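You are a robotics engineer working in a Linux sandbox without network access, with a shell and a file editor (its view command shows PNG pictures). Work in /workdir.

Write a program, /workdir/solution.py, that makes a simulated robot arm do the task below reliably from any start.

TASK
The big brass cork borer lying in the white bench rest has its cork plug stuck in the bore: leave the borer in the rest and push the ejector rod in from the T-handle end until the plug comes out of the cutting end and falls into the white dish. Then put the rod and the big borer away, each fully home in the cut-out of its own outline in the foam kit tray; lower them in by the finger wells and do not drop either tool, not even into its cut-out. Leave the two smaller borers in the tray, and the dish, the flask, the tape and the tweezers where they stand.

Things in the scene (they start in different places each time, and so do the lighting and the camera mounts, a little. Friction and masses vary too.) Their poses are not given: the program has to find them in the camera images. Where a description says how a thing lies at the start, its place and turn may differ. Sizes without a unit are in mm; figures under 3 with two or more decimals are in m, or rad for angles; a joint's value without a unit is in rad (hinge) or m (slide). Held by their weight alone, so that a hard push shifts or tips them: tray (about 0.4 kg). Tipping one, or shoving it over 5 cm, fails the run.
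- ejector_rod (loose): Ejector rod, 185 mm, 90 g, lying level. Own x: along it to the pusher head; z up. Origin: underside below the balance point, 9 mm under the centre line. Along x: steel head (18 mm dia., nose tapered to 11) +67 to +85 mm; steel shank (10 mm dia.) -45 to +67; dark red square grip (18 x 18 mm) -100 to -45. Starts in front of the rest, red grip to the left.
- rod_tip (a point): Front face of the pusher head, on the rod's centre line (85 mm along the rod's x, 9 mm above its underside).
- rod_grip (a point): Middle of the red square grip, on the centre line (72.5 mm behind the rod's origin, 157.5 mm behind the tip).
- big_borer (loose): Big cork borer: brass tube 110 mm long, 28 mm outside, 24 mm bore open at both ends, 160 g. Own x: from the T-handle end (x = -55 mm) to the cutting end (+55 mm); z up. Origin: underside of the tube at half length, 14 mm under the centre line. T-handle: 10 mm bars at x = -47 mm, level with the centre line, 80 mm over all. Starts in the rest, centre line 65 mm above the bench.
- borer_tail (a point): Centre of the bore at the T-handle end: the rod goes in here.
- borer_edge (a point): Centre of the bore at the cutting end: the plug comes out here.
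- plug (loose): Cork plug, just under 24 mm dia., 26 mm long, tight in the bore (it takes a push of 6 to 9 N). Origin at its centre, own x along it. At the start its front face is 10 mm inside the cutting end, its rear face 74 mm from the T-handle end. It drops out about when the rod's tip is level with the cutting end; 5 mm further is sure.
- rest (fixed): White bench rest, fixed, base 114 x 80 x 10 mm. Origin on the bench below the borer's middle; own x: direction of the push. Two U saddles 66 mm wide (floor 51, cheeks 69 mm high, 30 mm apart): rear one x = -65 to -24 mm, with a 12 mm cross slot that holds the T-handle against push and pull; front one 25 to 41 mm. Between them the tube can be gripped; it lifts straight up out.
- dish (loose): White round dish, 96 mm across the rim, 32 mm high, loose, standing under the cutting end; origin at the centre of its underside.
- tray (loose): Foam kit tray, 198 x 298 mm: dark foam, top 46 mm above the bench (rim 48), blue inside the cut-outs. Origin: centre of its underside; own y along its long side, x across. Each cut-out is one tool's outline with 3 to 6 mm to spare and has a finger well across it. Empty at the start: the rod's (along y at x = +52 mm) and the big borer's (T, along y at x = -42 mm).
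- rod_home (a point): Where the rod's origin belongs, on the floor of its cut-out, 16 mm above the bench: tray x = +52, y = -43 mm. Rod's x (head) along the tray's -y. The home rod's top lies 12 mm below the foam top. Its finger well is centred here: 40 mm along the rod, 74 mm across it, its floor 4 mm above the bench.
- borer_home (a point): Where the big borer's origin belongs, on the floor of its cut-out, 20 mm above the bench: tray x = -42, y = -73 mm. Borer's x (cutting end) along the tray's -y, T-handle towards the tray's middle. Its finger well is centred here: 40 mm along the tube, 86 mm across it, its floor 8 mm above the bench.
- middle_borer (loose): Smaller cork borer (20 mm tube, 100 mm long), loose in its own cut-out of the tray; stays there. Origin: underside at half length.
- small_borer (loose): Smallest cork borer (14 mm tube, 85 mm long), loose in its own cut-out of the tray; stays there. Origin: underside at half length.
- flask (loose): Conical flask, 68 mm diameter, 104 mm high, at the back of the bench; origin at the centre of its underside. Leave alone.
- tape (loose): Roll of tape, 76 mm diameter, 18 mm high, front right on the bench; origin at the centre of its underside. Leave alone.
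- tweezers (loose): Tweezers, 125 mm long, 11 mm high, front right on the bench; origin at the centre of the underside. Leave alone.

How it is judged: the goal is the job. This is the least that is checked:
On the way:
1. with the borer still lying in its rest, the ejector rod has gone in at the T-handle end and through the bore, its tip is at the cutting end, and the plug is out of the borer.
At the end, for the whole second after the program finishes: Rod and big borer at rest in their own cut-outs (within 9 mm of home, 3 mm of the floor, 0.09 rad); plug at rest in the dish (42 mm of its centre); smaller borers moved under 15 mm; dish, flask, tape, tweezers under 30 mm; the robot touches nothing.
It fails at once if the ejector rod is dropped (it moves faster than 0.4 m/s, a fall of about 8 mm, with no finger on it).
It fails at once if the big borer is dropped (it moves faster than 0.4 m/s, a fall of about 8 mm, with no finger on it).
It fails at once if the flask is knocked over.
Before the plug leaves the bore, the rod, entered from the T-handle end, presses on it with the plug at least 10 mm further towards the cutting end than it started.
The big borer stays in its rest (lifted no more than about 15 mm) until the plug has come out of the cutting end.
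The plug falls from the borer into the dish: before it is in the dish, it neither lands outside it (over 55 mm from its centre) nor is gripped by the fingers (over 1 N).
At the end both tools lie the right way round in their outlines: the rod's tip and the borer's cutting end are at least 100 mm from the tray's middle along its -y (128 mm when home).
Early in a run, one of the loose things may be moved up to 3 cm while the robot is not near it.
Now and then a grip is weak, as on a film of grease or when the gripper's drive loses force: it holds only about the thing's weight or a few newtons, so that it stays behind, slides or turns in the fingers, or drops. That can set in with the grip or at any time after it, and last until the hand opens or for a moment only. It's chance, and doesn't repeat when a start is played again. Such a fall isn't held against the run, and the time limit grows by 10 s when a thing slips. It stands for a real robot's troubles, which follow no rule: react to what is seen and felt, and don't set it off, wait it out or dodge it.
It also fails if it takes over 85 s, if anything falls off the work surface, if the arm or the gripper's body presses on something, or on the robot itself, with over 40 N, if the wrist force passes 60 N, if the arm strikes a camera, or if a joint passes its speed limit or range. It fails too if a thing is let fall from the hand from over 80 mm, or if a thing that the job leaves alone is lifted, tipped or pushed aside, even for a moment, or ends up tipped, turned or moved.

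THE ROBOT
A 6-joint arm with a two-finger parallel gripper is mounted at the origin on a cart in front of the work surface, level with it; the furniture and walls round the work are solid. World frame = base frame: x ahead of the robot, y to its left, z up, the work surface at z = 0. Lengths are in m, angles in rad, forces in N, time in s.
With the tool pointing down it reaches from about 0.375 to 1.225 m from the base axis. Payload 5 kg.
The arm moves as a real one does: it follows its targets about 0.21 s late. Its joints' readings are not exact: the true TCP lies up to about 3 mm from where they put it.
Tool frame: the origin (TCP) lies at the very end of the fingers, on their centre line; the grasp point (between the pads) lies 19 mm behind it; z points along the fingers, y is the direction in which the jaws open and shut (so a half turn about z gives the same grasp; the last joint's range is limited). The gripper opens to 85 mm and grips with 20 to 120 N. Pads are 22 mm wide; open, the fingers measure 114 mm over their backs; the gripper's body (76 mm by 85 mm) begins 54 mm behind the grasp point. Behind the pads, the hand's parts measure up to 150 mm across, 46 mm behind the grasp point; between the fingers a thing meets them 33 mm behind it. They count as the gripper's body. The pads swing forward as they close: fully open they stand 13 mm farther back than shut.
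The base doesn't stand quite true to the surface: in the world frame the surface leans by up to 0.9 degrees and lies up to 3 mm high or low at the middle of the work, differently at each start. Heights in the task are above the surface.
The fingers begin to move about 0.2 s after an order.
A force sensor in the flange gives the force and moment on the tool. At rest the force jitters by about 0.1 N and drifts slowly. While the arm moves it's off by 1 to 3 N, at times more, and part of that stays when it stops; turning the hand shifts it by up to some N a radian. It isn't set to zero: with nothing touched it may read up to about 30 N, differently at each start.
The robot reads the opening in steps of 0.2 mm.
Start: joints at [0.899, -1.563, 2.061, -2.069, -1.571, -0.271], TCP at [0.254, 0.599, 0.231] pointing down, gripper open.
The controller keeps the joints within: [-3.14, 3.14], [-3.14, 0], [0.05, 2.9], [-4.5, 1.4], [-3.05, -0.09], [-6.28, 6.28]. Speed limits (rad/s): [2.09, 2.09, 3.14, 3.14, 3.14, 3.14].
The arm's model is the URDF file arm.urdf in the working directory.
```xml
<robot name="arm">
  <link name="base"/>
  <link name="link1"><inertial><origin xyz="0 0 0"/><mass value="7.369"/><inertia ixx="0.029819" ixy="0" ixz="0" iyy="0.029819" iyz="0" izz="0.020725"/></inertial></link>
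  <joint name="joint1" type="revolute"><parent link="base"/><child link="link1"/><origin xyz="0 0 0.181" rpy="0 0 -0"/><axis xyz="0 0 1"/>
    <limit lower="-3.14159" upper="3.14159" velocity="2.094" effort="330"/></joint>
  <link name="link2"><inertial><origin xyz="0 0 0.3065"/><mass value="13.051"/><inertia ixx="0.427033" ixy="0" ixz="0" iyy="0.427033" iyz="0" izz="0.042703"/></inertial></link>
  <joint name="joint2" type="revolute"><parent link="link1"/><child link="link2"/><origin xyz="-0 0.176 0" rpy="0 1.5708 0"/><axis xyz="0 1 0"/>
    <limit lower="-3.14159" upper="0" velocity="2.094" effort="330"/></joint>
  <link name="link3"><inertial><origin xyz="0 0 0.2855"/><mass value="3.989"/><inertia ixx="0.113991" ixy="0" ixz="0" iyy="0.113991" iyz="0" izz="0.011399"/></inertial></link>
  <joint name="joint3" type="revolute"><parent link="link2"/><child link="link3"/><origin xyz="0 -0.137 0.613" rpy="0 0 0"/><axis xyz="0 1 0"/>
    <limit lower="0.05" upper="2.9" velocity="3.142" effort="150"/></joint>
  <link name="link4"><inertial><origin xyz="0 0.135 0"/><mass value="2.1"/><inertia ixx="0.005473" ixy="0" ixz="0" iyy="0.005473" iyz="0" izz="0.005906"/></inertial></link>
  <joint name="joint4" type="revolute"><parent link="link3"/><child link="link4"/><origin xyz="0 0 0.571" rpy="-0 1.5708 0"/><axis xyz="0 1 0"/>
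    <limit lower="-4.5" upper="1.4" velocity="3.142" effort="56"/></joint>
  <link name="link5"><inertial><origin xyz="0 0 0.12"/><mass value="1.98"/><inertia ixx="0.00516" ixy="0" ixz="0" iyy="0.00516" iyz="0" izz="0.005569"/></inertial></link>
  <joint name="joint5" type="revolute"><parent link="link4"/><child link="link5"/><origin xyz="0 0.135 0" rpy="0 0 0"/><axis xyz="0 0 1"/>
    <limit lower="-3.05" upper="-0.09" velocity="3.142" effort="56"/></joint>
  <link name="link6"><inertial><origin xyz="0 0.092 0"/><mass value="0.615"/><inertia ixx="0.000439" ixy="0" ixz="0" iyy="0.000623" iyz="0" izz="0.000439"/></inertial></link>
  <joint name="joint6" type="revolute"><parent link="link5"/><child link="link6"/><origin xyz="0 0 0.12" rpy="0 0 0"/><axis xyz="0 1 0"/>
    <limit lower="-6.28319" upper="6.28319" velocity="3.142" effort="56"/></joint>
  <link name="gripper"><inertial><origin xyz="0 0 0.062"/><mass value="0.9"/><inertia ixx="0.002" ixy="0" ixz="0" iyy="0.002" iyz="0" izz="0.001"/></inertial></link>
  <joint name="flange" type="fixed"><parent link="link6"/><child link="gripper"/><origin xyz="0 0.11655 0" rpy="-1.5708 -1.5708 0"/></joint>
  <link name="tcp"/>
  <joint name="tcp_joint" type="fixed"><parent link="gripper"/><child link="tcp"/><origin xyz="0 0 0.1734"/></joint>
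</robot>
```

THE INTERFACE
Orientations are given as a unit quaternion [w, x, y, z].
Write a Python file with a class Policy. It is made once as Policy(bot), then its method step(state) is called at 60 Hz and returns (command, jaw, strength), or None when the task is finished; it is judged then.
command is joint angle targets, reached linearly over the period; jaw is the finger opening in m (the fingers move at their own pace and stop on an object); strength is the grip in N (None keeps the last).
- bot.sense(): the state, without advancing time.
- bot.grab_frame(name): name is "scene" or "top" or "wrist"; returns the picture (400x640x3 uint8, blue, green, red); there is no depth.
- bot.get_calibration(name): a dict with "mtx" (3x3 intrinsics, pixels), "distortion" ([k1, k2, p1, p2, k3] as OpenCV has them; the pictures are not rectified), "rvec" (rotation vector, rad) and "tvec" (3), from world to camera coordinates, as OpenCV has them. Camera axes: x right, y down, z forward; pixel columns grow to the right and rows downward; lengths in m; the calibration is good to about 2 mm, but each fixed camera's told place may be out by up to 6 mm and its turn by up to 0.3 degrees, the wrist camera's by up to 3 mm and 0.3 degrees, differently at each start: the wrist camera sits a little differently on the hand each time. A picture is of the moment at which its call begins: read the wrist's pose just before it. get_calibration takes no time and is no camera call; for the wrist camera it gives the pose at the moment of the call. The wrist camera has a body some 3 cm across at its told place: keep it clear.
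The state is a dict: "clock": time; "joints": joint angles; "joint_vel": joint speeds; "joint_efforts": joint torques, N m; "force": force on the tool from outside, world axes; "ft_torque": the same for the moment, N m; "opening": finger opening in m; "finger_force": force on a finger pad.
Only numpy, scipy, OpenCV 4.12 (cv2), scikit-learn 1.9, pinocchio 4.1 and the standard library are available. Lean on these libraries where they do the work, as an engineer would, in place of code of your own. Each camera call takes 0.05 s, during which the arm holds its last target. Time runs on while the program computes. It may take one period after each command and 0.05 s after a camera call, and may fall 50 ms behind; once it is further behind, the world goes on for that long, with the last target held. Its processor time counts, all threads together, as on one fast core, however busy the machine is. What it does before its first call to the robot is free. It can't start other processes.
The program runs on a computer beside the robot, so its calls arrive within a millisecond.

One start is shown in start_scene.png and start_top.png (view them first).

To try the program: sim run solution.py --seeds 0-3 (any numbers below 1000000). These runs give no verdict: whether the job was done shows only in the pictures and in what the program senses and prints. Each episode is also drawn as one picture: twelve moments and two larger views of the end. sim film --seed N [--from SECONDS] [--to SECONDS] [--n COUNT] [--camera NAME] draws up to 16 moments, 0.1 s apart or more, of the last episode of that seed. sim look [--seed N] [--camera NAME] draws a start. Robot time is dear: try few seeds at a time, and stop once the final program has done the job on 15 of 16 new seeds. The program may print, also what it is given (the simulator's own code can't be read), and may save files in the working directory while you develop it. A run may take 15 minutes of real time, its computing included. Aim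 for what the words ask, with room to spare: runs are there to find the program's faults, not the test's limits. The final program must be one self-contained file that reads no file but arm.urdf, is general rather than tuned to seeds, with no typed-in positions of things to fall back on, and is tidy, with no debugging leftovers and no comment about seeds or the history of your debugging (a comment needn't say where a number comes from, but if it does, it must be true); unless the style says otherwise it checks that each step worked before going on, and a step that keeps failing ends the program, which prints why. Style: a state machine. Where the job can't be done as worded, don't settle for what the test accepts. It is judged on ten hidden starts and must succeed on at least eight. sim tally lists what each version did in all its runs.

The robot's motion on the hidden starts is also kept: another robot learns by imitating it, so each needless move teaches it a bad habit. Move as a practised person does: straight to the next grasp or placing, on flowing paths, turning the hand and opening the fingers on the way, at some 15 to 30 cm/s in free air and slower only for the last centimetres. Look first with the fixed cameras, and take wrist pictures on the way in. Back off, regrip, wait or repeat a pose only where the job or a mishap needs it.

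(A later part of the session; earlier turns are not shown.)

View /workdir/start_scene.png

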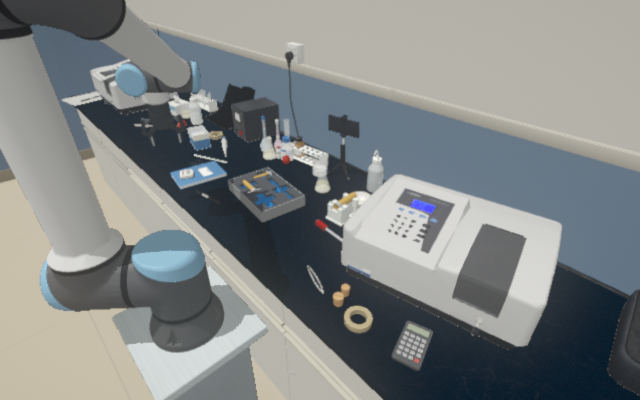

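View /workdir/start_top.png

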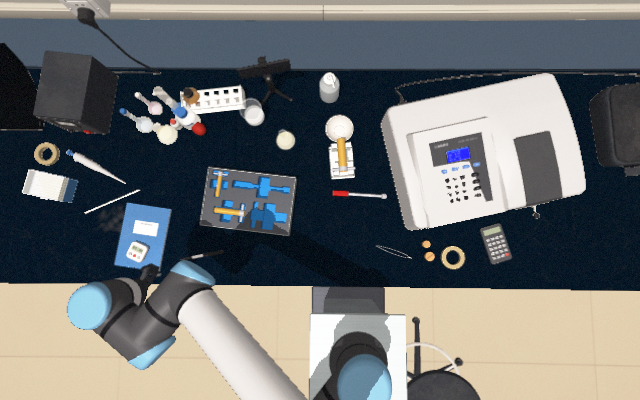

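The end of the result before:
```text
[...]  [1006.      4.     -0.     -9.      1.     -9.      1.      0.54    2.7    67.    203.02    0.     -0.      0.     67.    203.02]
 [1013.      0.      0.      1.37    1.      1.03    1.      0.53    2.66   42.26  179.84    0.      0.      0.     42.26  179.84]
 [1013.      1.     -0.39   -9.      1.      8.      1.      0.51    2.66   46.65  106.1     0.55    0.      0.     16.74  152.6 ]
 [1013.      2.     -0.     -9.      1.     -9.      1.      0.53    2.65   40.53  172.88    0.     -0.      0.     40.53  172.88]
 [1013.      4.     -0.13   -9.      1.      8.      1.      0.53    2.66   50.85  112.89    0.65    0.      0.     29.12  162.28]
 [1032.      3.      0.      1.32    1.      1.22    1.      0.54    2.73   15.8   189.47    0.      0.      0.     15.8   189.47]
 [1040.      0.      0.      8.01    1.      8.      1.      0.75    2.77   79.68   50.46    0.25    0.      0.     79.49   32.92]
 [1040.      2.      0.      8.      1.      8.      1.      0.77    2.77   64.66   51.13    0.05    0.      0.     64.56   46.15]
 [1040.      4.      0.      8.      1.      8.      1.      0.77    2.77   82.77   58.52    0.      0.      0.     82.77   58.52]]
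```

```bash
cd /workdir && python - <<'E'
s=open('solution.py').read()
a=s.index("    def swing_to(self");b=s.index("    def move(self, target,")
s=s[:a]+'''    def swing_to(self, hand, look=None):
        """Swing the rod about its tip, by way of a point further back if the rest is in the way."""
        tip = self.held @ frame((ROD_TIP, 0, ROD_AXIS))
        tips = [inverse(self.rest) @ pose @ tip for pose in (self.goal, hand)]
        start, end = ((*pose[:2, 3], heading(pose)) for pose in tips)
        enough = min(0.019, room_in_swing(start, start), room_in_swing(end, end)) - MM
        if room_in_swing(start, end) < enough:
            y, turn = np.clip(max(start[1], end[1], key=abs), -0.065, 0.065), (start[2] + end[2]) / 2
            x = max((-0.092, -0.12, -0.15, -0.18),
                    key=lambda x: min(room_in_swing(start, (x, y, turn), end), enough))
            yield from self.move(self.rest @ frame((x, y, tips[1][2, 3]), (0, 0, turn)) @ inverse(tip),
                                 FAST, pivot=GRIP_TO_TIP, ramp=0.4, overlap=0.4, look=look)
        yield from self.move(hand, FAST, pivot=GRIP_TO_TIP, ramp=0.4, look=look)

'''+s[b:]
a="class State(Enum):"
s=s.replace(a,'''def room_in_swing(*stops):
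    """How near the rod's centre line comes to the rest, allowing for the fingers on its grip.

    Each stop is the x, y and heading of the rod's tip in the rest's frame.
    """
    x, y, turn = np.vstack([np.linspace(a, b, 25) for a, b in zip(stops, stops[1:])]).T
    behind = np.linspace(0.007, 0.18, 20)[:, None]
    gaps = REST_CORNER[0] - x + behind * np.cos(turn), np.abs(y - behind * np.sin(turn)) - REST_CORNER[1]
    return np.min(np.hypot(*np.maximum(gaps, 0)) - 0.015 * (behind > 0.14))


'''+a)
open('solution.py','w').write(s)
E
python -m dev.geo; awk 'length>112' solution.py
```

```text
plug seen 27 of 27 false 0
439 name k lean clr n clr n v q3 placeRest placeTray turn leanG leanS rest tray
[[1000.      0.     -0.48   -9.      1.     -9.      1.      0.39    2.57    4.33    6.37    0.      0.      0.      4.33    4.7 ]
 [1001.      0.      0.      3.87    1.      6.49    1.      0.43    2.58   19.6    17.05    0.      0.      0.     13.39   10.17]
 [1045.      2.      0.      8.      1.      8.      1.      0.57    2.67   64.84   71.63    0.      0.      0.     64.84   68.96]
 [1088.      4.      0.5     8.03    2.      8.      2.      0.7     2.8   157.11  205.21    0.51    0.      0.    157.11  205.21]
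 [1089.      4.      0.5     8.05    2.      8.      2.      0.77    2.84  181.03  224.77    0.95    0.      0.    181.03  224.77]]
leaning 0.14123006833712984 max lean 0.02733485193621868 via 0.0979498861047836
[[1006.      0.     -0.     -9.      2.     -9.      2.      0.59    2.69   62.51  190.67    0.     -0.      0.     62.51  190.67]
 [1006.      1.     -0.     -9.      2.      8.      1.      0.59    2.71   56.95  141.32    0.85    0.      0.     42.54  177.31]
 [1006.      2.     -0.     -9.      2.     -9.      2.      0.59    2.69   47.39  171.54    0.     -0.      0.     47.39  171.54]
 [1006.      3.     -0.     -9.      2.     -9.      2.      0.59    2.69   90.49  218.19    0.     -0.      0.     90.49  218.19]
 [1006.      4.     -0.     -9.      2.     -9.      2.      0.59    2.69   67.    203.02    0.     -0.      0.     67.    203.02]
 [1013.      0.      0.      3.66    2.      3.51    2.      0.55    2.68   42.26  179.84    0.      0.      0.     42.26  179.84]
 [1013.      1.     -0.39   -9.      2.      8.      1.      0.57    2.66   46.65  106.1     0.55    0.      0.     16.74  152.6 ]
 [1013.      2.     -0.     -9.      2.     -9.      2.      0.57    2.65   40.53  172.88    0.     -0.      0.     40.53  172.88]
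 [1013.      4.     -0.13   -9.      2.      8.      1.      0.57    2.66   50.85  112.89    0.65    0.      0.     29.12  162.28]
 [1032.      3.      0.      3.94    2.      4.18    2.      0.55    2.75   15.8   189.47    0.      0.      0.     15.8   189.47]
 [1040.      0.      0.      8.01    1.      8.      1.      0.75    2.77   79.68   50.46    0.25    0.      0.     79.49   32.92]
 [1040.      2.      0.      8.      1.      8.      1.      0.77    2.77   64.66   51.13    0.05    0.      0.     64.56   46.15]
 [1040.      4.      0.      8.      1.      8.      1.      0.77    2.77   82.77   58.52    0.      0.      0.     82.77   58.52]
 [1048.      1.      0.      4.21    1.      8.      2.      0.56    2.67   22.54  143.28    0.55    0.      0.      9.56   89.5 ]]
```

```bash
cd /workdir && python - <<E
from dev.rv import *
ims=[]
for n,t,r,b,s in pickle.load(open('data/lay.pk','rb')):
    if n in('1006','1013','1032','1037'):
        d=S.inverse(b)@r;print(n,'tip',S.apply(d,(.085,0,0))[:2]*1e3,'grip',S.apply(d,(-.0725,0,0))[:2]*1e3,S.heading(d))
        ims.append(cv2.resize(cv2.imread(f'data/starts/{n}.png')[90:290,200:450],None,fx=2,fy=2))
cv2.imwrite('pics/m.png',np.hstack(ims))
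E
```

View /workdir/pics/m.png

```text
1006 tip [-145.91 -205.48] grip [ -10.23 -125.48] -2.608839805055766
1013 tip [-203.47 -199.52] grip [ -75.76 -107.35] -2.51644850070794
1032 tip [-228.99 -192.2 ] grip [-111.6  -87.2] -2.411828935490549
1037 tip [-15.2   86.33] grip [-120.03  203.87] -0.8425354572296793
```

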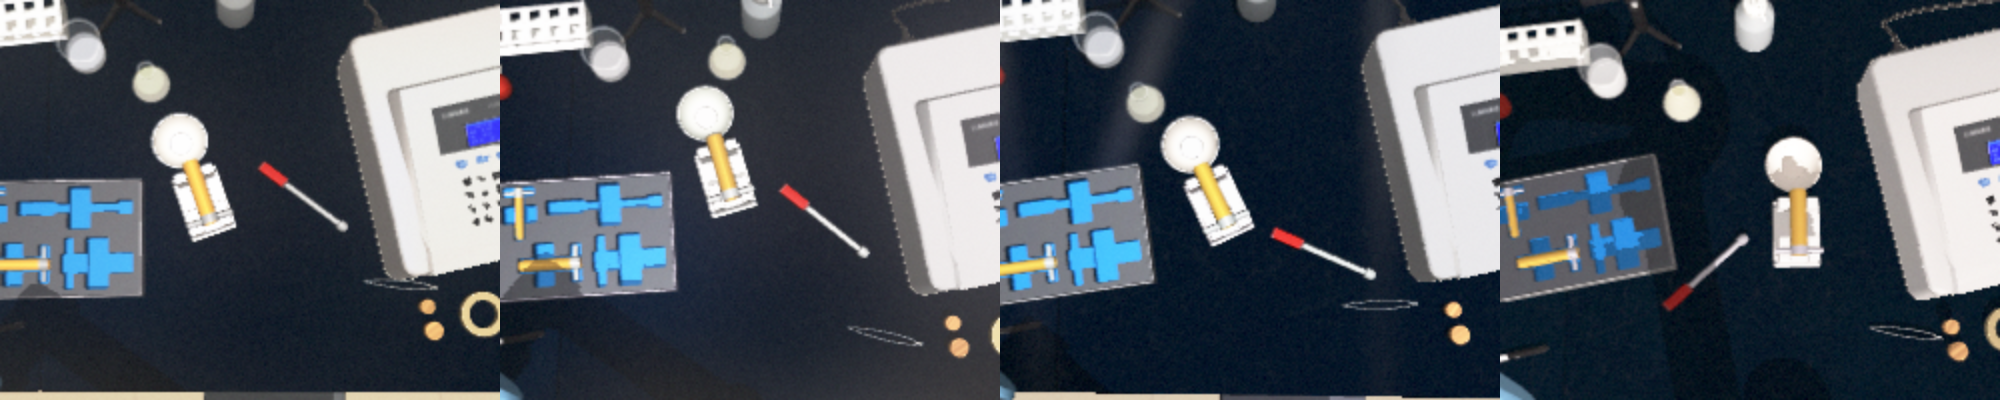

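```bash
cd /workdir && python - <<'E'
s=open('solution.py').read()
a=s.index("    def swing_to(self");b=s.index("    def move(self, target,")
s=s[:a]+'''    def swing_to(self, hand, look=None):
        """Swing the rod about its tip to a hand pose, over the rest if that is in the way."""
        start, end = (inverse(self.rest) @ pose @ self.held @ frame((ROD_TIP, 0, 0))
                      for pose in (self.goal, hand))
        if room_in_swing(start, end) > 0.017:
            yield from self.move(hand, FAST, pivot=GRIP_TO_TIP, ramp=0.4, look=look)
            return
        height = self.bench_height(self.rest) + CARRY_HEIGHT
        yield from self.rise_to(height, BRISK, look)
        yield from self.move(raised(hand, height - hand[2, 3]), FAST, pivot=GRIP_TO_TIP, ramp=0.4, look=look)
        yield from self.move(hand, BRISK, look=look)

'''+s[b:]
a=s.index("def room_in_swing(");b=s.index("class State(Enum):")
s=s[:a]+'''def room_in_swing(start, end):
    """How near the rod's centre line comes to the rest, allowing for the fingers on its grip.

    The swing is given by the poses of the rod's tip in the rest's frame.
    """
    x, y, turn = np.linspace(*((*pose[:2, 3], heading(pose)) for pose in (start, end)), 40).T
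    behind = np.linspace(0.007, 0.18, 20)[:, None]
    gaps = REST_CORNER[0] - x + behind * np.cos(turn), np.abs(y - behind * np.sin(turn)) - REST_CORNER[1]
    return np.min(np.hypot(*np.maximum(gaps, 0)) - 0.015 * (behind > 0.14))


'''+s[b:]
open('solution.py','w').write(s)
E
sed -i 's/min(clear(x@o.held,bor,HIGH) for x in H)/min([clear(x@o.held,bor,HIGH) for x in H if x[2,3]<.085]+[99])/' dev/geo.py; python -m dev.geo; awk 'length>112' solution.py
md5sum solution.py; sim run solution.py --seeds 1006,1037,1081,1048 | grep -v drawn && python -m dev.ends 1006 1037 1081 1048
```

View /workdir/pics/m.png

```text
plug seen 27 of 27 false 0
439 name k lean clr n clr n v q3 placeRest placeTray turn leanG leanS rest tray
[[1000.      0.     -0.48    5.41    1.      6.2     1.      0.39    2.57    4.33    6.37    0.      0.      0.      4.33    4.7 ]
 [1001.      0.      0.      7.95    1.      7.95    1.      0.43    2.58   19.6    17.05    0.      0.      0.     13.39   10.17]
 [1045.      2.      0.      8.      1.      8.      1.      0.57    2.67   64.84   71.63    0.      0.      0.     64.84   68.96]
 [1088.      4.      0.5     8.03    3.      8.      3.      0.7     2.8   157.11  205.21    0.51    0.      0.    157.11  205.21]
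 [1089.      4.      0.5     8.05    3.      8.      3.      0.77    2.84  181.03  224.77    0.95    0.      0.    181.03  224.77]]
leaning 0.14123006833712984 max lean 0.02733485193621868 via 0.12984054669703873
[[1040.      0.      0.      8.01    1.      8.      1.      0.75    2.77   79.68   50.46    0.25    0.      0.     79.49   32.92]
 [1040.      2.      0.      8.      1.      8.      1.      0.77    2.77   64.66   51.13    0.05    0.      0.     64.56   46.15]
 [1040.      4.      0.      8.      1.      8.      1.      0.77    2.77   82.77   58.52    0.      0.      0.     82.77   58.52]]
10aea12d9a3811581c2063248a5b5564  solution.py
seed 1006: ran (29.43 s, 0.12 s of it while the program computed)
  peaks (forces smoothed over 0.04 s; joint_speed as a share of its limit): {'wrist_N': 11.54, 'joint_speed': 0.58}
  printed:
    Done at 28.1 s: plug in the dish, rod and borer home.
seed 1037: stopped at 14.82 s: the force at the wrist passed 60 N (14.82 s, 0.12 s of it while the program computed)
  peaks (forces smoothed over 0.04 s; joint_speed as a share of its limit): {'wrist_N': 61.21, 'joint_speed': 0.62}
  printed:
    8.4 s, PUSH: the rod has left the fingers
    14.8 s, SET_DOWN: ran into something
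seed 1081: ran (25.53 s, 0.15 s of it while the program computed)
  peaks (forces smoothed over 0.04 s; joint_speed as a share of its limit): {'wrist_N': 11.98, 'joint_speed': 0.6}
  printed:
    Done at 24.2 s: plug in the dish, rod and borer home.
seed 1048: ran (25.91 s, 0.11 s of it while the program computed)
  peaks (forces smoothed over 0.04 s; joint_speed as a share of its limit): {'wrist_N': 12.54, 'joint_speed': 0.62}
  printed:
    Done at 24.6 s: plug in the dish, rod and borer home.
4 run
```

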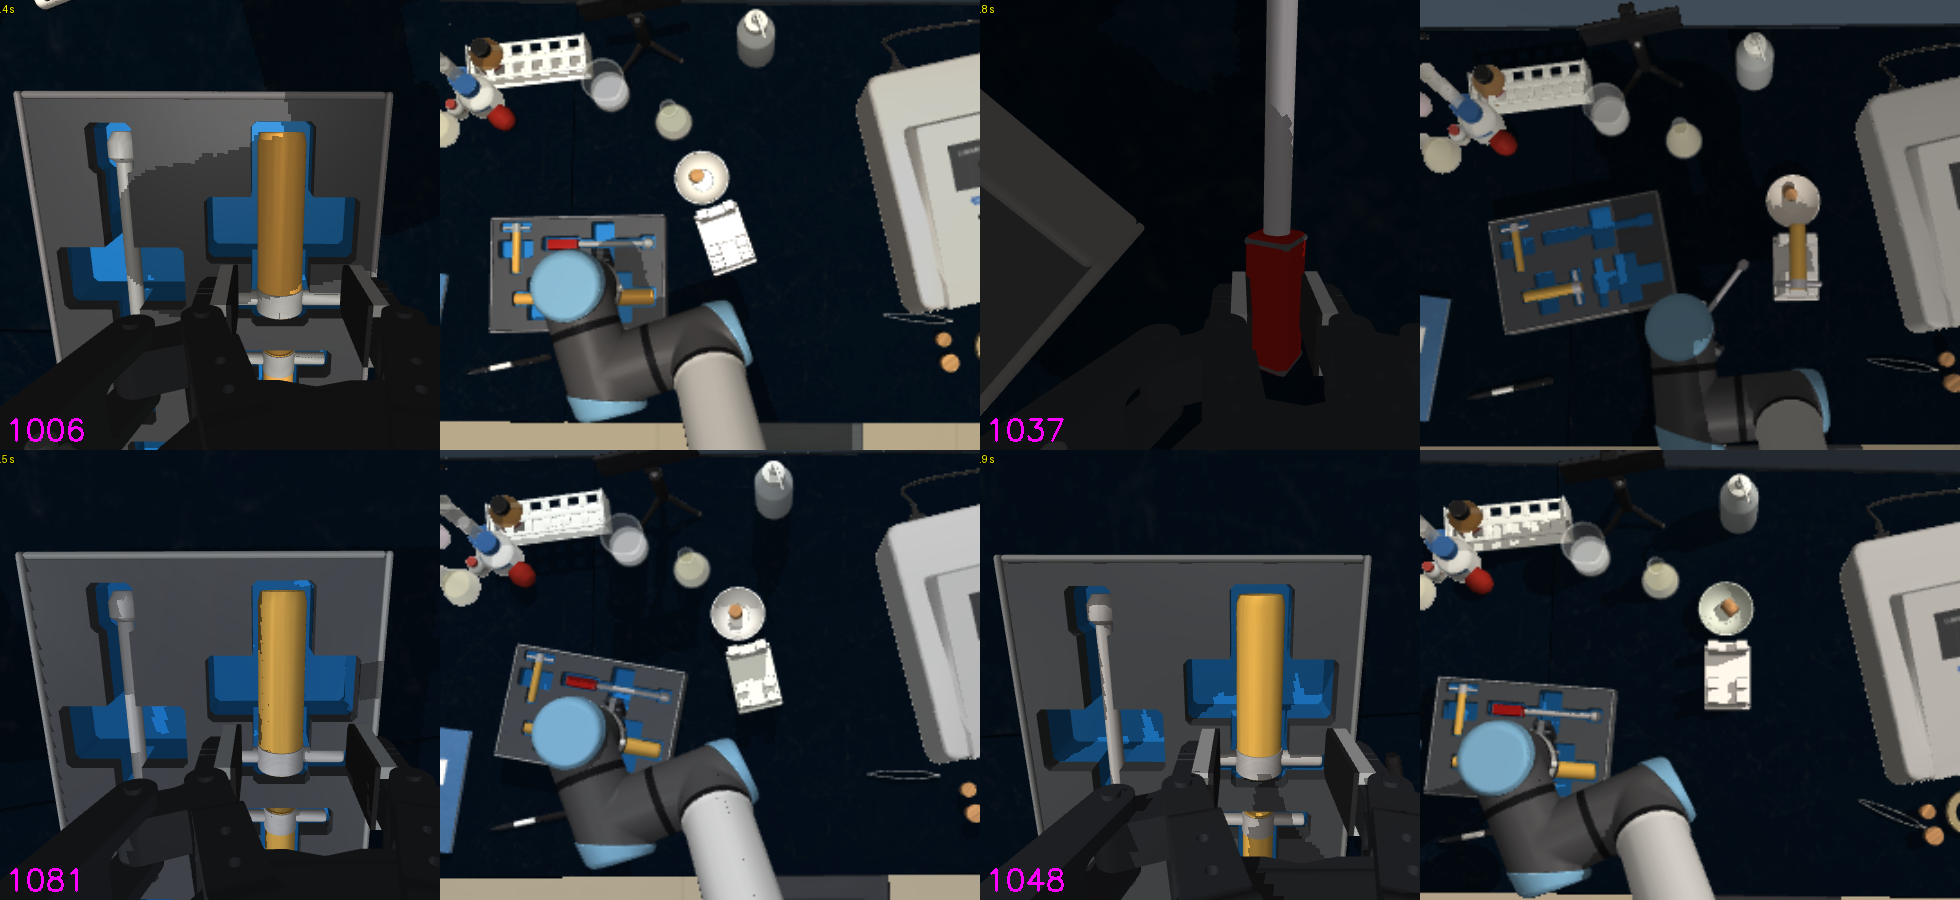

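```bash
cd /workdir && python - <<'E'
s=open('solution.py').read()
def rep(a,b):
    global s
    assert s.count(a)==1,a;s=s.replace(a,b)
rep("""        # The pads centre the tool and square it up; its place along and between them stays.
        self.grasp, self.picked_at, self.doubts = grasp, self.hand, 0
        self.slipped = grasp is not BY_GRIP and not self.scene.level[grasp.tool]
        if self.rod_start is None:
            self.rod_start = self.scene.pose(ROD)
""","""        self.askew = not self.scene.level[grasp.tool] or self.rod_in_bore() or leans(self.hand)
        self.grasp, self.picked_at, self.doubts = grasp, self.hand, 0
        if self.rod_start is None:
            self.rod_start = self.scene.pose(ROD)
        # The pads centre the tool and square it up; its place along and between them stays.
""")
s=s.replace("self.slipped = False           #","self.askew = False             #").replace("self.slipped","self.askew")
rep("self.scene.level[self.tool] and -self.picked_at[2, 2] > np.cos(0.15)","self.scene.level[self.tool] and not leans(self.picked_at)")
rep("""            leans = [self.lean_needed""","""            rolls = [self.lean_needed""");rep("not any(leans)","not any(rolls)")
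rep("def wrap(angle):",'''def leans(hand):
    return -hand[2, 2] < np.cos(0.15)


def wrap(angle):''')
rep("A tool that has slipped may touch early with one end,","A tool that sits askew may touch early with an end or a corner,")
rep("raised(pose, 2 * MM), speed","raised(pose, 3 * MM), speed")
open('solution.py','w').write(s)
E
awk 'length>112' solution.py; grep -n "askew" solution.py; cat dev/inj.py; cat dev/modes.txt
```

```text
765:        self.askew = False             # whether it may sit askew in the fingers
984:        return State.REGRIP if self.askew and not self.plug_out and depth > NEAR_PLUG else State.WITHDRAW
1093:        self.askew = not self.scene.level[grasp.tool] or self.rod_in_bore() or leans(self.hand)
1114:        A tool that sits askew may touch early with an end or a corner, and has to be pressed flat.
1116:        if self.askew:
1252:        self.askew = True
import sys,os;sys.path.insert(0,'/workdir/dev');sys.path.insert(0,'/workdir')
import dbg,solution as S,numpy as np
class Policy(dbg.Policy):
    def __init__(s,bot):
        super().__init__(bot);s.mode=None;s.on=None;s.used=False
        for i,m in enumerate(open('/workdir/dev/modes.txt').read().split()):
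            try:os.mkdir('/workdir/data/lock%d'%i);s.mode=m;break
            except FileExistsError:pass
        print('MODE',s.mode)
    def step(s,st):
        r=super().step(st)
        if r is None:return r
        kind,arg,gap=s.mode.split(':');arg=float(arg);gap=float(gap)
        if not s.used and s.grasp is not None:
            d=np.linalg.norm((s.hand-s.picked_at)[:3,3])
            go={'push':lambda:s.grasp is S.BY_GRIP and s.depth()>arg,'swing':lambda:s.grasp is S.BY_GRIP and d>arg,
                'back':lambda:s.cur=='withdraw' and s.depth()<arg,
                'rod':lambda:s.grasp is S.BY_SHANK and d>arg,'borer':lambda:s.grasp is S.BY_TUBE and d>arg}[kind]()
            if go:s.used=True;s.on=s.grasp.width+gap*1e-3;s.t0=st['clock'];print('  %.2f INJECT'%st['clock'])
        if s.on and (r[1]>0 or (gap>1 and st['clock']>s.t0+.5)):s.on=None
        return (r[0],s.on,r[2]) if s.on else r
borer:0.004:3 borer:0.10:-0.1 rod:0.12:3 borer:0.26:3
```

```bash
cd /workdir && rm -rf data/lock*; echo "push:0.085:0.1" > dev/modes.txt; sim run dev/inj.py --seeds 1037 | grep -v "drawn\|inhand"; python - <<E
from dev.replay import *
L,P=load();peaks(L);t=[l[0]['clock'] for l in L if l[3]=='set_down'];trace(L,t[-1]-3,t[-1],8);print(t[-1])
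open('/tmp/t','w').write('%.1f %.1f'%(t[-1]-2.8,t[-1]+.2))
E
read a b </tmp/t; sim film --seed 1037 --from $a --to $b --n 12 --camera wrist; cp $(ls -t pics/part_*_1037.png | head -1) pics/m.png
```

View /workdir/pics/m.png

```text
seed 1037: ran (25.96 s, 0.16 s of it while the program computed)
  peaks (forces smoothed over 0.04 s; joint_speed as a share of its limit): {'wrist_N': 12.77, 'joint_speed': 0.63}
  printed:
    MODE push:0.085:0.1
    0.00 survey rod sc 
    /workdir/data/run_1799230291_64368
    0.28 pick rod sc 
      grasp [450.79 235.74   9.86] [-0.85  0.33 -0.38] bench -0.8
    3.52 push rod sc [-0.88  0.14  0.83  0.52  0.86  0.28 -0.51 -1.41 -3.43]
      rest [557.46  31.38  50.84] 8.683018979825434 top [-1.6  -2.57  0.64  1.87 -2.06  0.14  4.58]
      7.67 INJECT
      7.89 weak True 52.8
    8.89 withdraw rod sc 
    9.93 set_down rod sc 
      12.53 weak False 15.1
      touch dz 5.20
    12.91 pick rod sc 
      grasp [485.89 167.15   1.72] [-0.65 -0.   -0.  ] bench -0.5
    14.19 stow rod sc 
      touch dz -0.80
    17.88 pick borer sc 
      borer in rest frame [0.91 0.05 0.67] -2.723170213167315
      grasp [555.36  31.42  53.5 ] [ 0.01 -0.   -0.  ] bench 0.4
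    20.34 stow borer sc 
      touch dz -0.68
    Done at 24.7 s: plug in the dish, rod and borer home.
1 run
peaks [(3.42, 'pick', 15), (12.71, 'set_down', 14), (20.23, 'pick', 25), (23.52, 'stow', 12)]
9.89 withdraw [346.5  29.1  67.2] 0.01 v149 [0. 0. 0.] [0. 0. 0.] 18.2 15
10.07 set_down [325.7  29.2  66.9] 0.01 v64 [-1.2  0.3  0. ] [-0.01  0.19  0.01] 18.2 14
10.21 set_down [321.5  29.4  70.7] 0.01 v68 [-0.3  0.2 -1.3] [-0.01  0.09  0.01] 18.2 13
10.34 set_down [321.6  30.   84.2] 0.01 v119 [ 0.5 -0.6 -0.6] [-0.15  0.09 -0.01] 18.2 14
10.47 set_down [325.5  38.5  96. ] -0.02 v136 [-0.8 -2.5  0.2] [-0.23  0.13 -0.03] 18.2 14
10.61 set_down [335.6  60.4  99.7] -0.10 v230 [-3.2 -2.1  0.4] [-0.14  0.1  -0.02] 18.2 14
10.74 set_down [351.1  90.5 100.7] -0.21 v269 [-1.   0.5 -0.3] [-0.05  0.05 -0.02] 18.2 14
10.88 set_down [369.1 122.4 101.2] -0.32 v280 [-0.9  0.6 -0.6] [-0.07  0.01 -0.08] 18.2 14
11.01 set_down [389.1 154.3 101.4] -0.44 v284 [-2.3 -0.3 -0.1] [-0.08 -0.01 -0.11] 18.2 14
11.14 set_down [409.6 184.  101.2] -0.54 v242 [-1.7 -0.5 -1.4] [ 0.02 -0.12 -0.12] 18.2 14
11.28 set_down [424.1 204.2  96.5] -0.61 v144 [-0.2  1.3  0.8] [ 0.06 -0.19 -0.15] 18.2 14
11.41 set_down [429.2 211.8  81.7] -0.64 v135 [-1.9  1.3 -1.1] [-0.05 -0.13 -0.15] 18.2 14
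11.54 set_down [429.7 213.3  65.3] -0.65 v107 [-1.4  0.1  0.1] [-0.13 -0.07 -0.18] 18.2 14
11.68 set_down [429.7 213.6  52.9] -0.65 v85 [-1.4  0.9  0.2] [-0.14 -0.06 -0.16] 18.2 14
11.81 set_down [429.7 213.7  42.1] -0.65 v80 [-2.2  0.4  0.1] [-0.13 -0.06 -0.15] 18.2 14
11.94 set_down [429.7 213.7  31.4] -0.65 v80 [-1.8  0.5 -0. ] [-0.14 -0.06 -0.16] 18.2 14
12.07 set_down [429.6 213.7  21.9] -0.65 v56 [-1.6  1.  -0.6] [-0.13 -0.04 -0.17] 18.2 14
12.21 set_down [429.5 213.7  17.2] -0.65 v18 [-2.2  0.5  0.2] [-0.14 -0.08 -0.17] 18.2 15
12.34 set_down [429.5 213.7  15.7] -0.65 v10 [-1.2  0.3  0.2] [-0.15 -0.09 -0.17] 18.2 15
12.47 set_down [429.6 213.7  14.7] -0.65 v8 [-1.7  0.8  0.3] [-0.15 -0.08 -0.15] 18.2 15
12.61 set_down [429.7 213.7  13.8] -0.65 v6 [-2.9  1.4  6.2] [-0.04  0.24 -0.14] 18.2 16
12.74 set_down [430.1 213.8  13.5] -0.65 v1 [-4.4  1.  13. ] [ 0.04  0.72 -0.15] 18.2 17
12.88 set_down [430.  213.8  13.6] -0.65 v7 [-0.8  0.3  0.7] [-0.18 -0.12 -0.16] 21.7 0
12.8917
picture: /workdir/pics/part_8_1037.png
```

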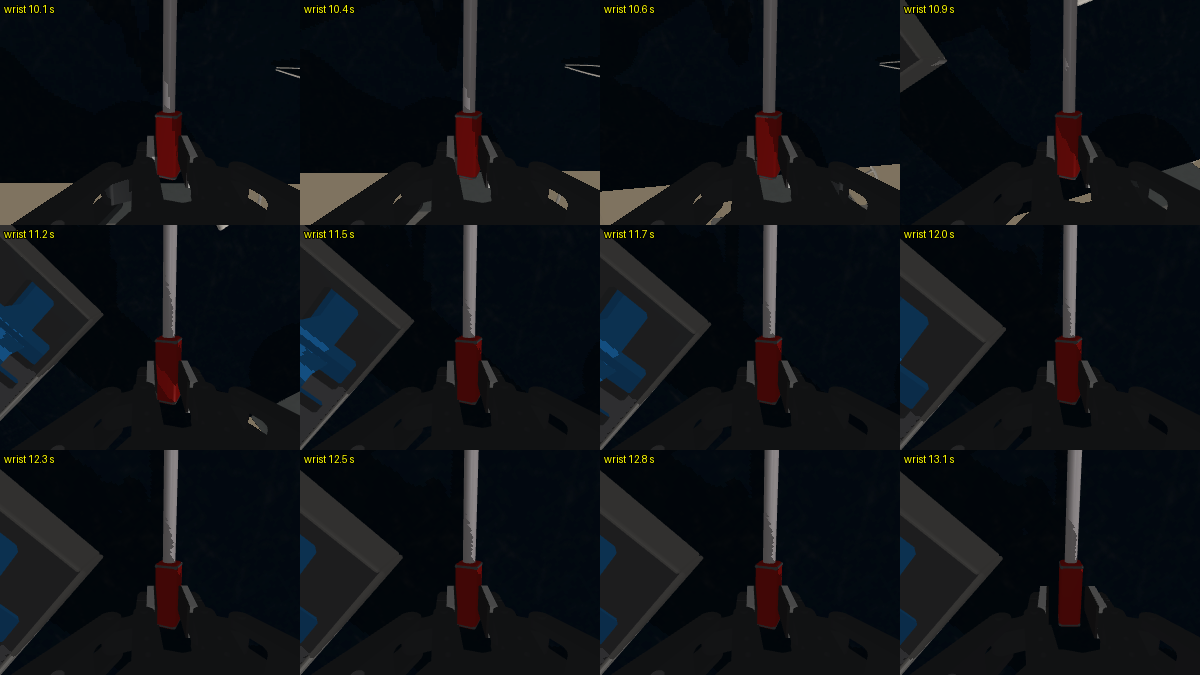

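```bash
cd /workdir && md5sum solution.py; sim run solution.py --seeds 800-803 | grep -v drawn && python -m dev.ends 800 801 802 803
```

View /workdir/pics/m.png

```text
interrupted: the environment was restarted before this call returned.
```

```text
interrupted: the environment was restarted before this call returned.
```

Call bash:
```json
{"restart": true}
```

```bash
cd /workdir; md5sum solution.py; python -c "import solution; print('imports ok')"; grep -c askew solution.py; grep -n -i "seed\|debug\|pickle\|imwrite\|open(" solution.py; ls pics | grep "_80[0-9]"; timeout 30 sim tally | tail -30
```

```text
5779e14697ed548b04c37c33574d237d  solution.py
imports ok
6
versions 1-6: 41 runs
version 7, dev/inj.py: 13 runs, on seeds 5,8-15,1037; peak wrist force 36 N, highest fall 38 mm, largest shift of a thing to be left alone 0 mm
version 8, solution.py: 4 runs, on seeds 100-103; peak wrist force 16 N, highest fall 23 mm, largest shift of a thing to be left alone 0 mm
version 9, solution.py: 4 runs, on seeds 103-106; peak wrist force 18 N, highest fall 22 mm, largest shift of a thing to be left alone 0 mm
version 10, solution.py: 8 runs, on seeds 200-207; peak wrist force 62 N, highest fall 25 mm, largest shift of a thing to be left alone 0 mm
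version 11, solution.py: 4 runs, on seeds 300-303; peak wrist force 36 N, highest fall 22 mm, largest shift of a thing to be left alone 0 mm
version 12, solution.py: 8 runs, on seeds 301,400-406; peak wrist force 28 N, highest fall 24 mm, largest shift of a thing to be left alone 0 mm
version 13, solution.py: 4 runs, on seeds 500-503; peak wrist force 62 N, highest fall 23 mm, largest shift of a thing to be left alone 0 mm
version 14, dev/dbg.py: 5 runs, on seeds 9,405,500,603,707; peak wrist force 13 N, highest fall 26 mm, largest shift of a thing to be left alone 0 mm
version 15, solution.py: 4 runs, on seeds 600-603; peak wrist force 43 N, highest fall 22 mm, largest shift of a thing to be left alone 0 mm
version 16, solution.py: 8 runs, on seeds 700-707; peak wrist force 49 N, highest fall 24 mm, largest shift of a thing to be left alone 0 mm
version 17, solution.py: 4 runs, on seeds 1006,1037,1048,1081; peak wrist force 61 N, highest fall 24 mm, largest shift of a thing to be left alone 0 mm
version 18, solution.py as it stands: 4 runs, on seeds 800-803; peak wrist force 15 N, highest fall 20 mm, largest shift of a thing to be left alone 0 mm
```

```bash
cd /workdir && (timeout 330 sim run solution.py --seeds 804-807 > data/b2.txt 2>&1 &) ; grep -l "seed 80[0-3]:" /tmp/bash_jobs.*/*/stdout 2>/dev/null | xargs -r cat; for s in 800 801 802 803; do timeout 25 sim film --seed $s --from 23 --to 40 --n 2 --camera top; done
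```

```text
picture: /workdir/pics/part_9_800.png
picture: /workdir/pics/part_10_801.png
picture: /workdir/pics/part_11_802.png
picture: /workdir/pics/part_12_803.png
```

```bash
cd /workdir && python - <<E
import cv2,glob,numpy as np
a=[cv2.imread(glob.glob('pics/part_*_%d.png'%s)[-1]) for s in range(800,804)];print([x.shape for x in a])
w=max(x.shape[1] for x in a);cv2.imwrite('pics/m.png',np.vstack([np.pad(x,((0,0),(0,w-x.shape[1]),(0,0))) for x in a]))
E
for s in 800 801 802 803; do timeout 25 sim film --seed $s --from 23 --to 60 --n 2 --camera wrist; done; python - <<E
import cv2,glob,os,numpy as np
a=[cv2.imread(max(glob.glob('/workdir/pics/part_*_%d.png'%s),key=os.path.getmtime)) for s in range(800,804)]
w=max(x.shape[1] for x in a);cv2.imwrite('/workdir/pics/m2.png',np.vstack([np.pad(x,((0,0),(0,w-x.shape[1]),(0,0))) for x in a]))
E
```

View /workdir/pics/m.png

View /workdir/pics/m2.png

```text
[(450, 1200, 3), (450, 1200, 3), (450, 1200, 3), (450, 1200, 3)]
picture: /workdir/pics/part_13_800.png
picture: /workdir/pics/part_14_801.png
picture: /workdir/pics/part_15_802.png
picture: /workdir/pics/part_16_803.png
```

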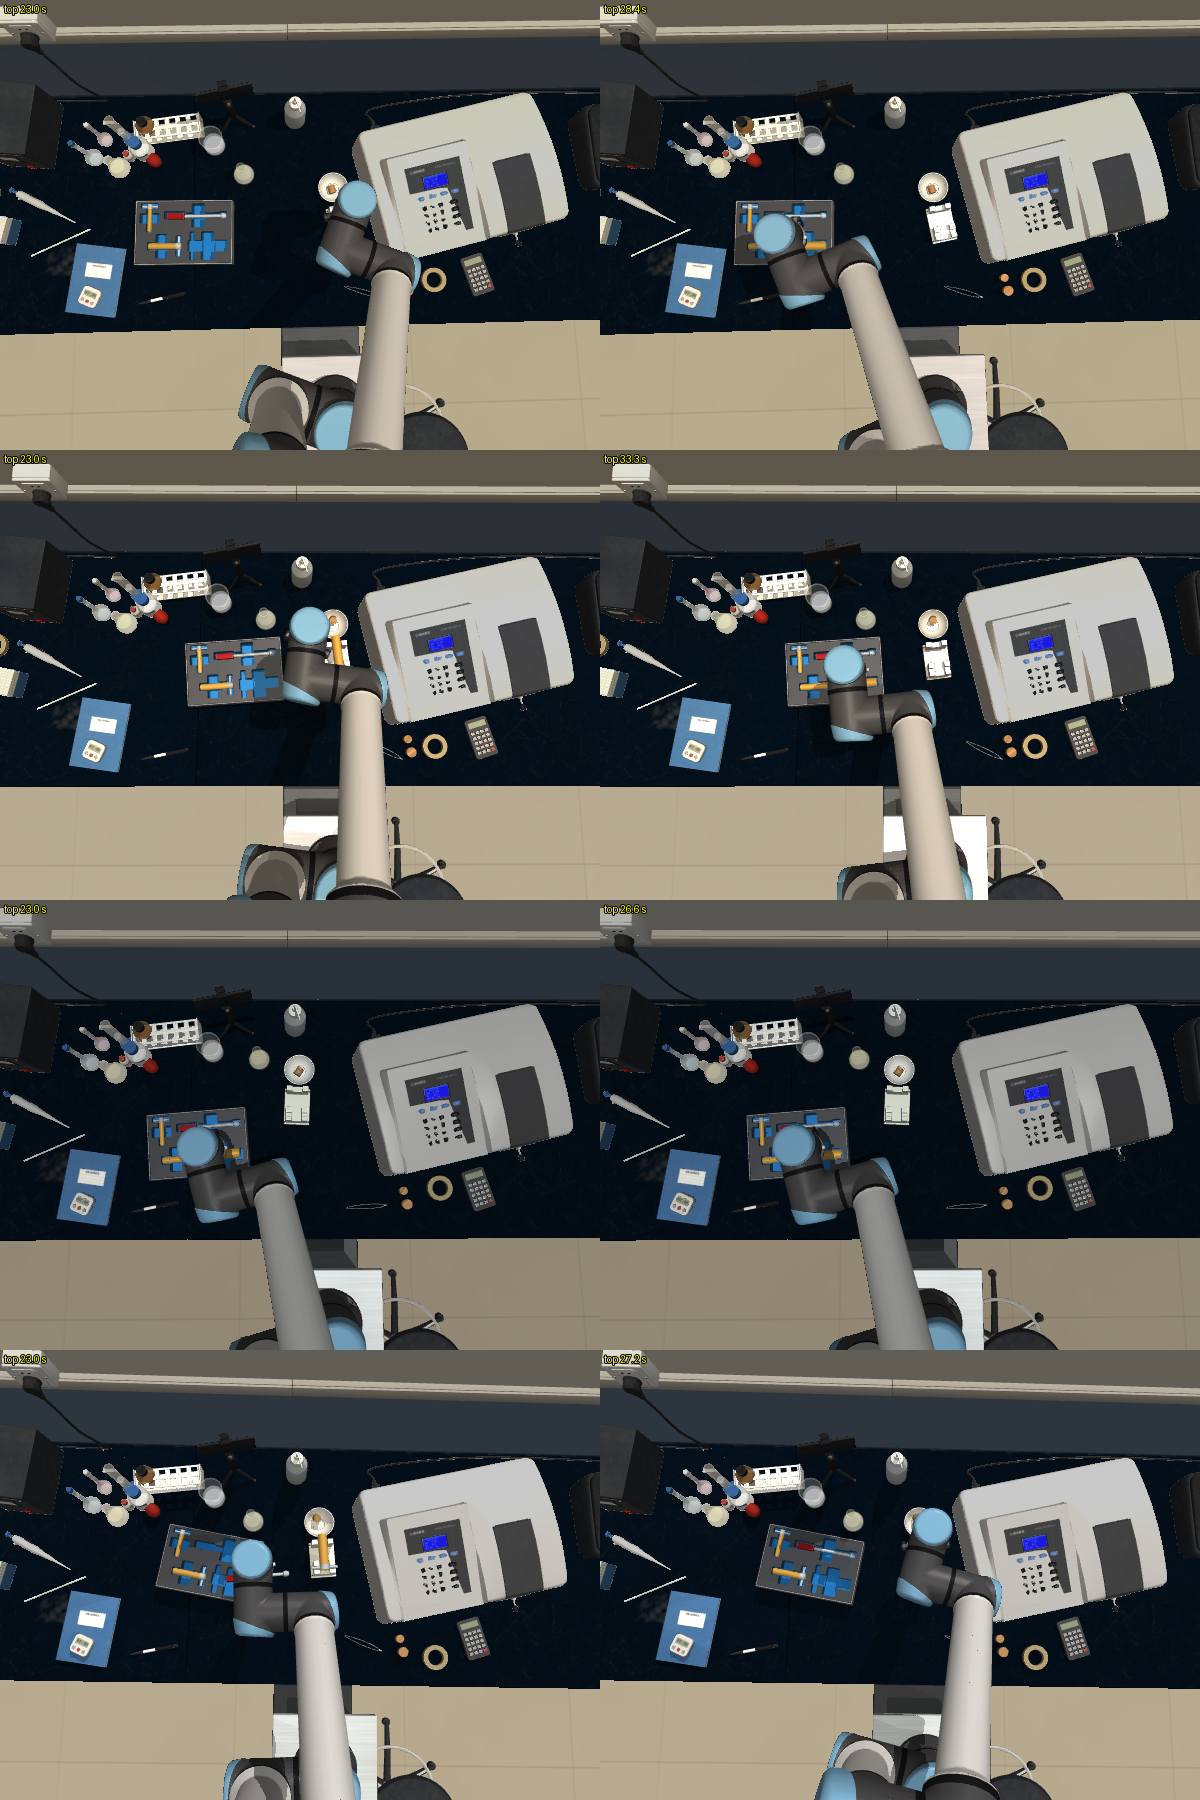

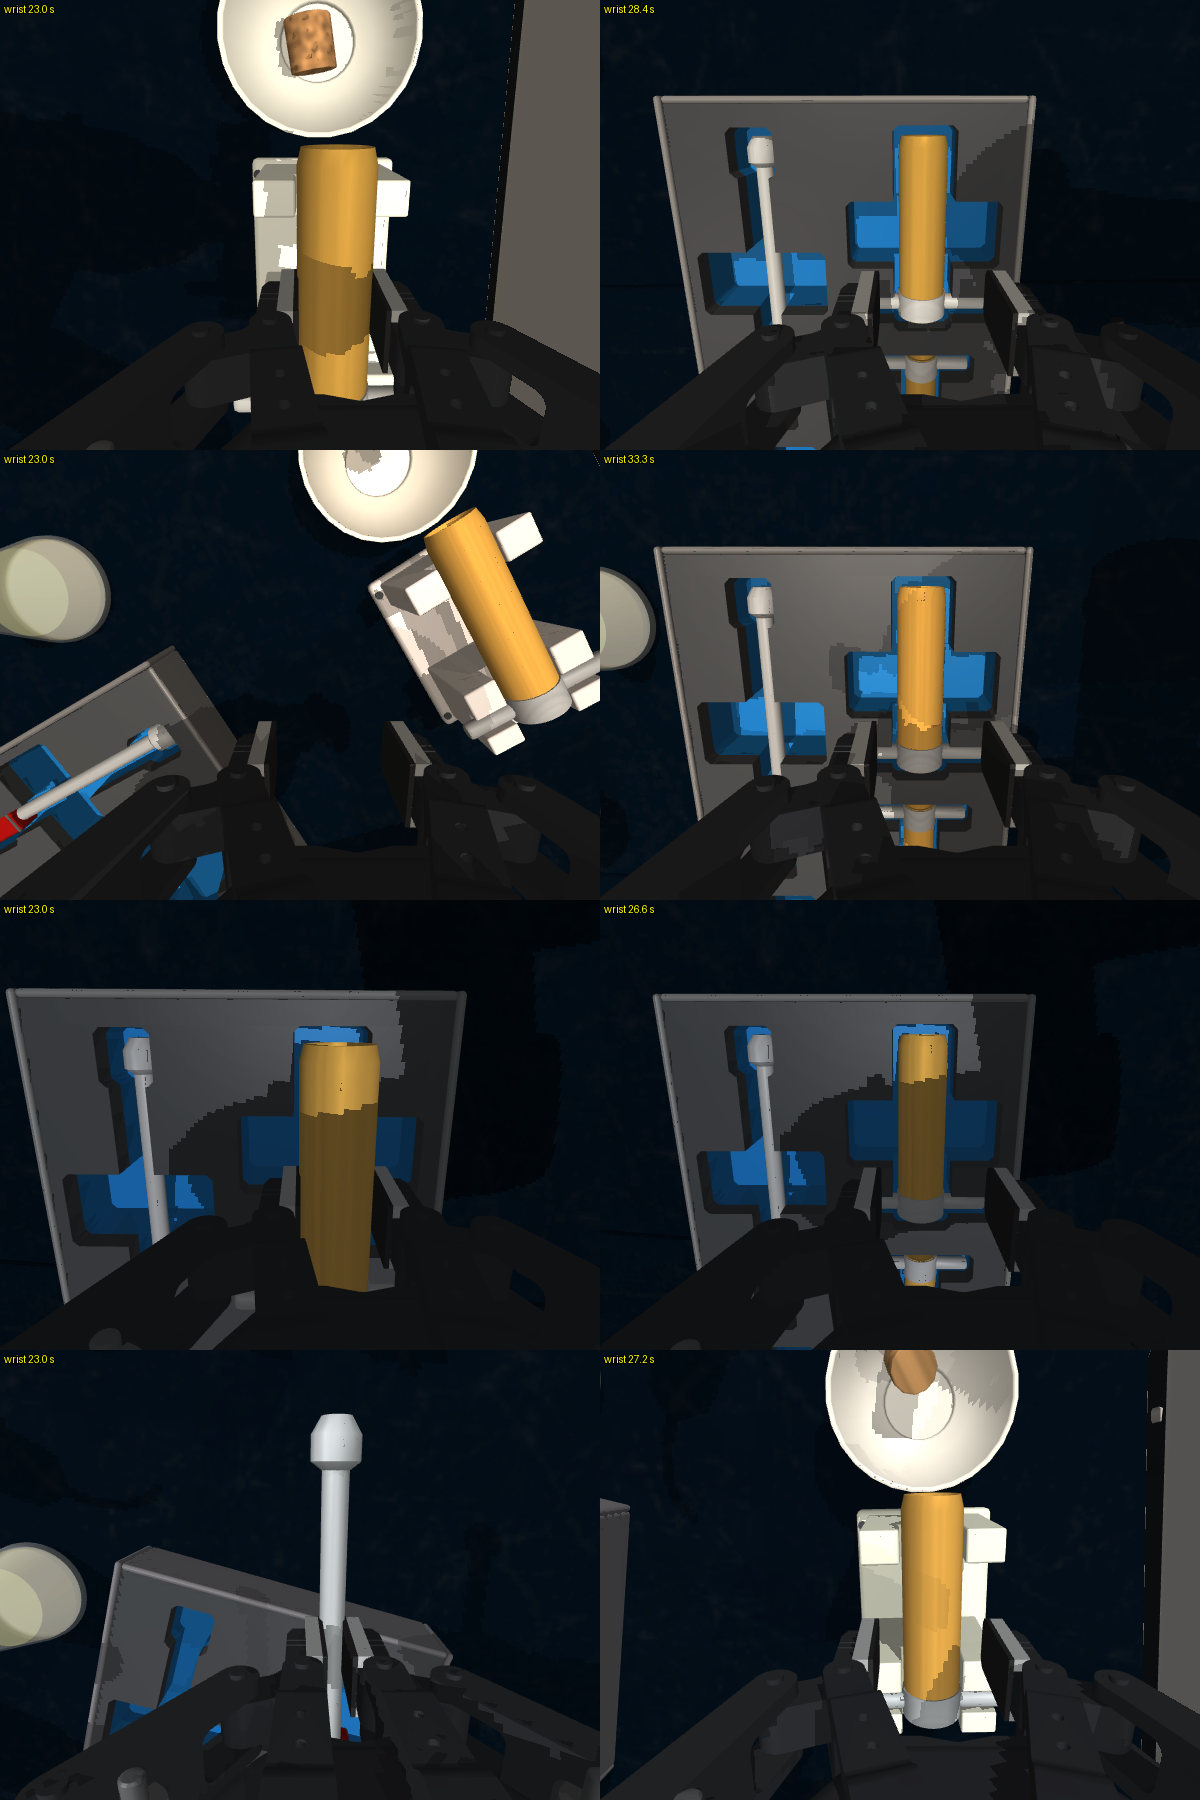

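```bash
cd /workdir && for i in $(seq 270); do pgrep -f "seeds 804-807" -a | grep -q "timeout 330" && ! grep -q " run$" data/b2.txt || break; sleep 1; done; grep -v drawn data/b2.txt; (timeout 330 sim run solution.py --seeds 803,808,809,810 > data/b3.txt 2>&1 &); python -m dev.ends 804 805 806 807
```

View /workdir/pics/m.png

```text
seed 804: ran (25.52 s, 0.12 s of it while the program computed)
  peaks (forces smoothed over 0.04 s; joint_speed as a share of its limit): {'wrist_N': 13.05, 'joint_speed': 0.58}
  printed:
    Done at 24.2 s: plug in the dish, rod and borer home.
seed 805: ran (26.3 s, 0.12 s of it while the program computed)
  peaks (forces smoothed over 0.04 s; joint_speed as a share of its limit): {'wrist_N': 15.13, 'joint_speed': 0.6}
  printed:
    Done at 25.0 s: plug in the dish, rod and borer home.
seed 806: ran (25.47 s, 0.1 s of it while the program computed)
  peaks (forces smoothed over 0.04 s; joint_speed as a share of its limit): {'wrist_N': 15.27, 'joint_speed': 0.6}
  printed:
    Done at 24.2 s: plug in the dish, rod and borer home.
seed 807: ran (26.75 s, 0.1 s of it while the program computed)
  peaks (forces smoothed over 0.04 s; joint_speed as a share of its limit): {'wrist_N': 13.42, 'joint_speed': 0.63}
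  printed:
    Done at 25.4 s: plug in the dish, rod and borer home.
4 run
```

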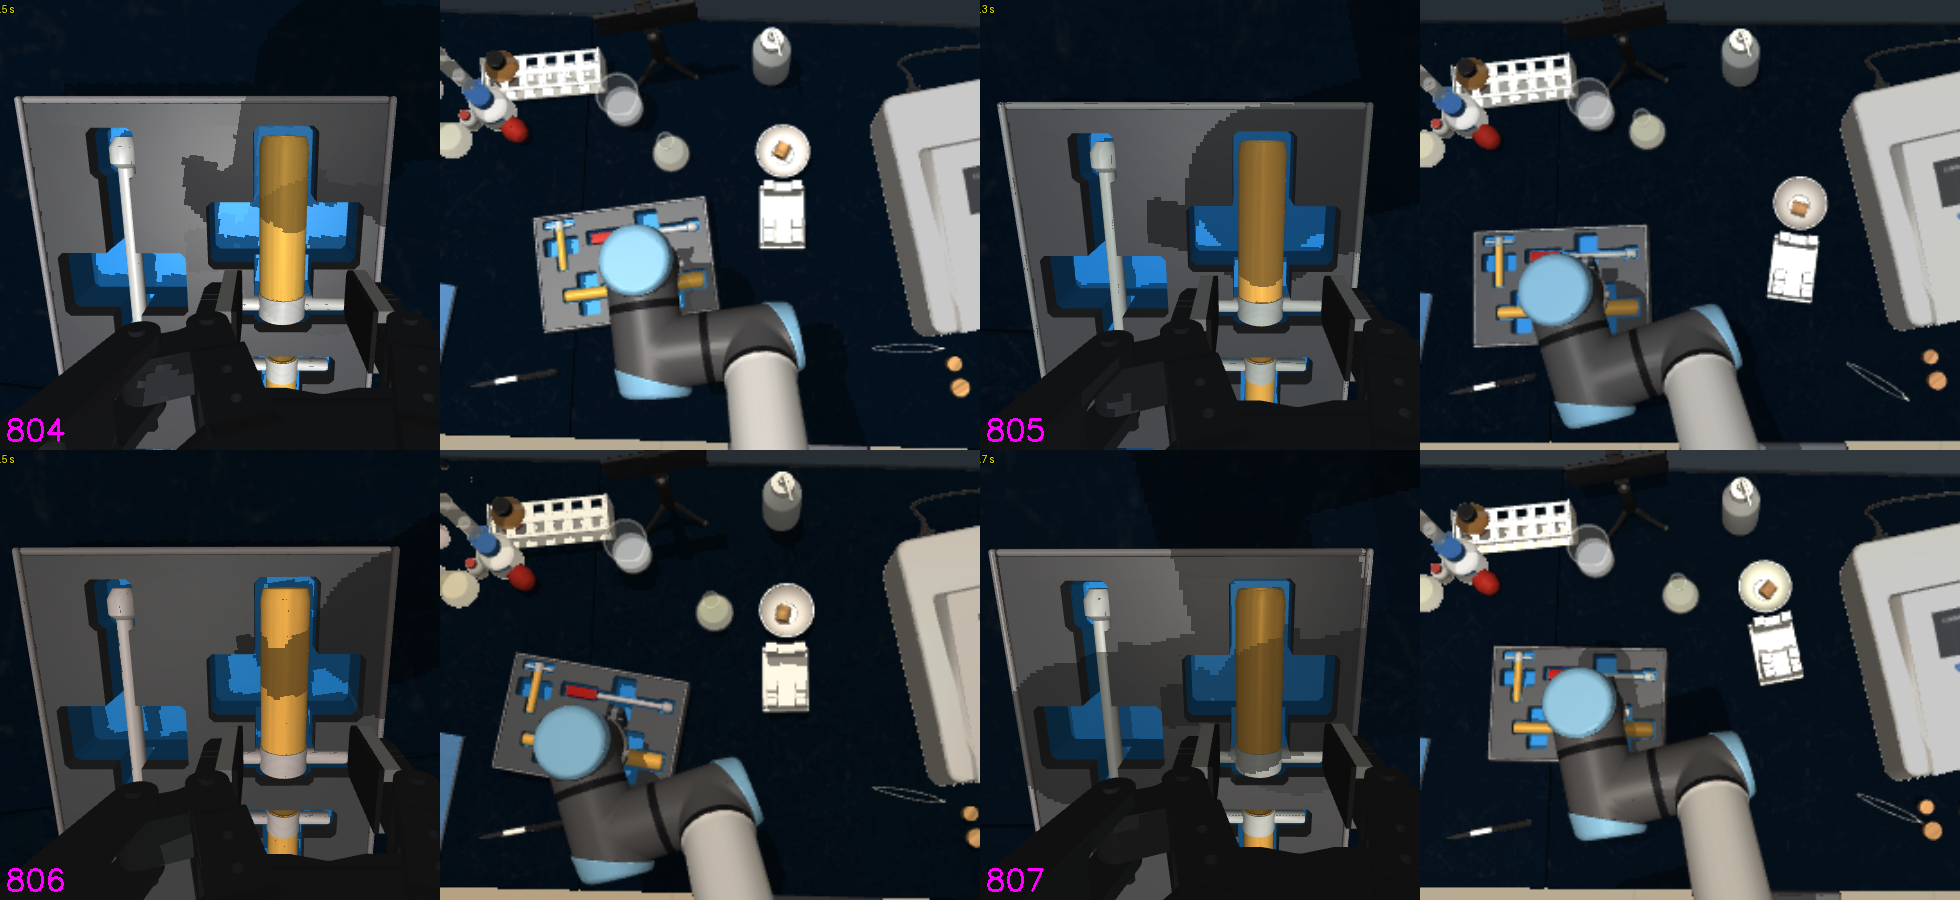

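```bash
cd /workdir && for i in $(seq 310); do grep -q " run$" data/b3.txt && break; sleep 1; done; grep -v drawn data/b3.txt; python -m dev.ends 803 808 809 810; md5sum solution.py; timeout 20 sim tally | tail -1
```

View /workdir/pics/m.png

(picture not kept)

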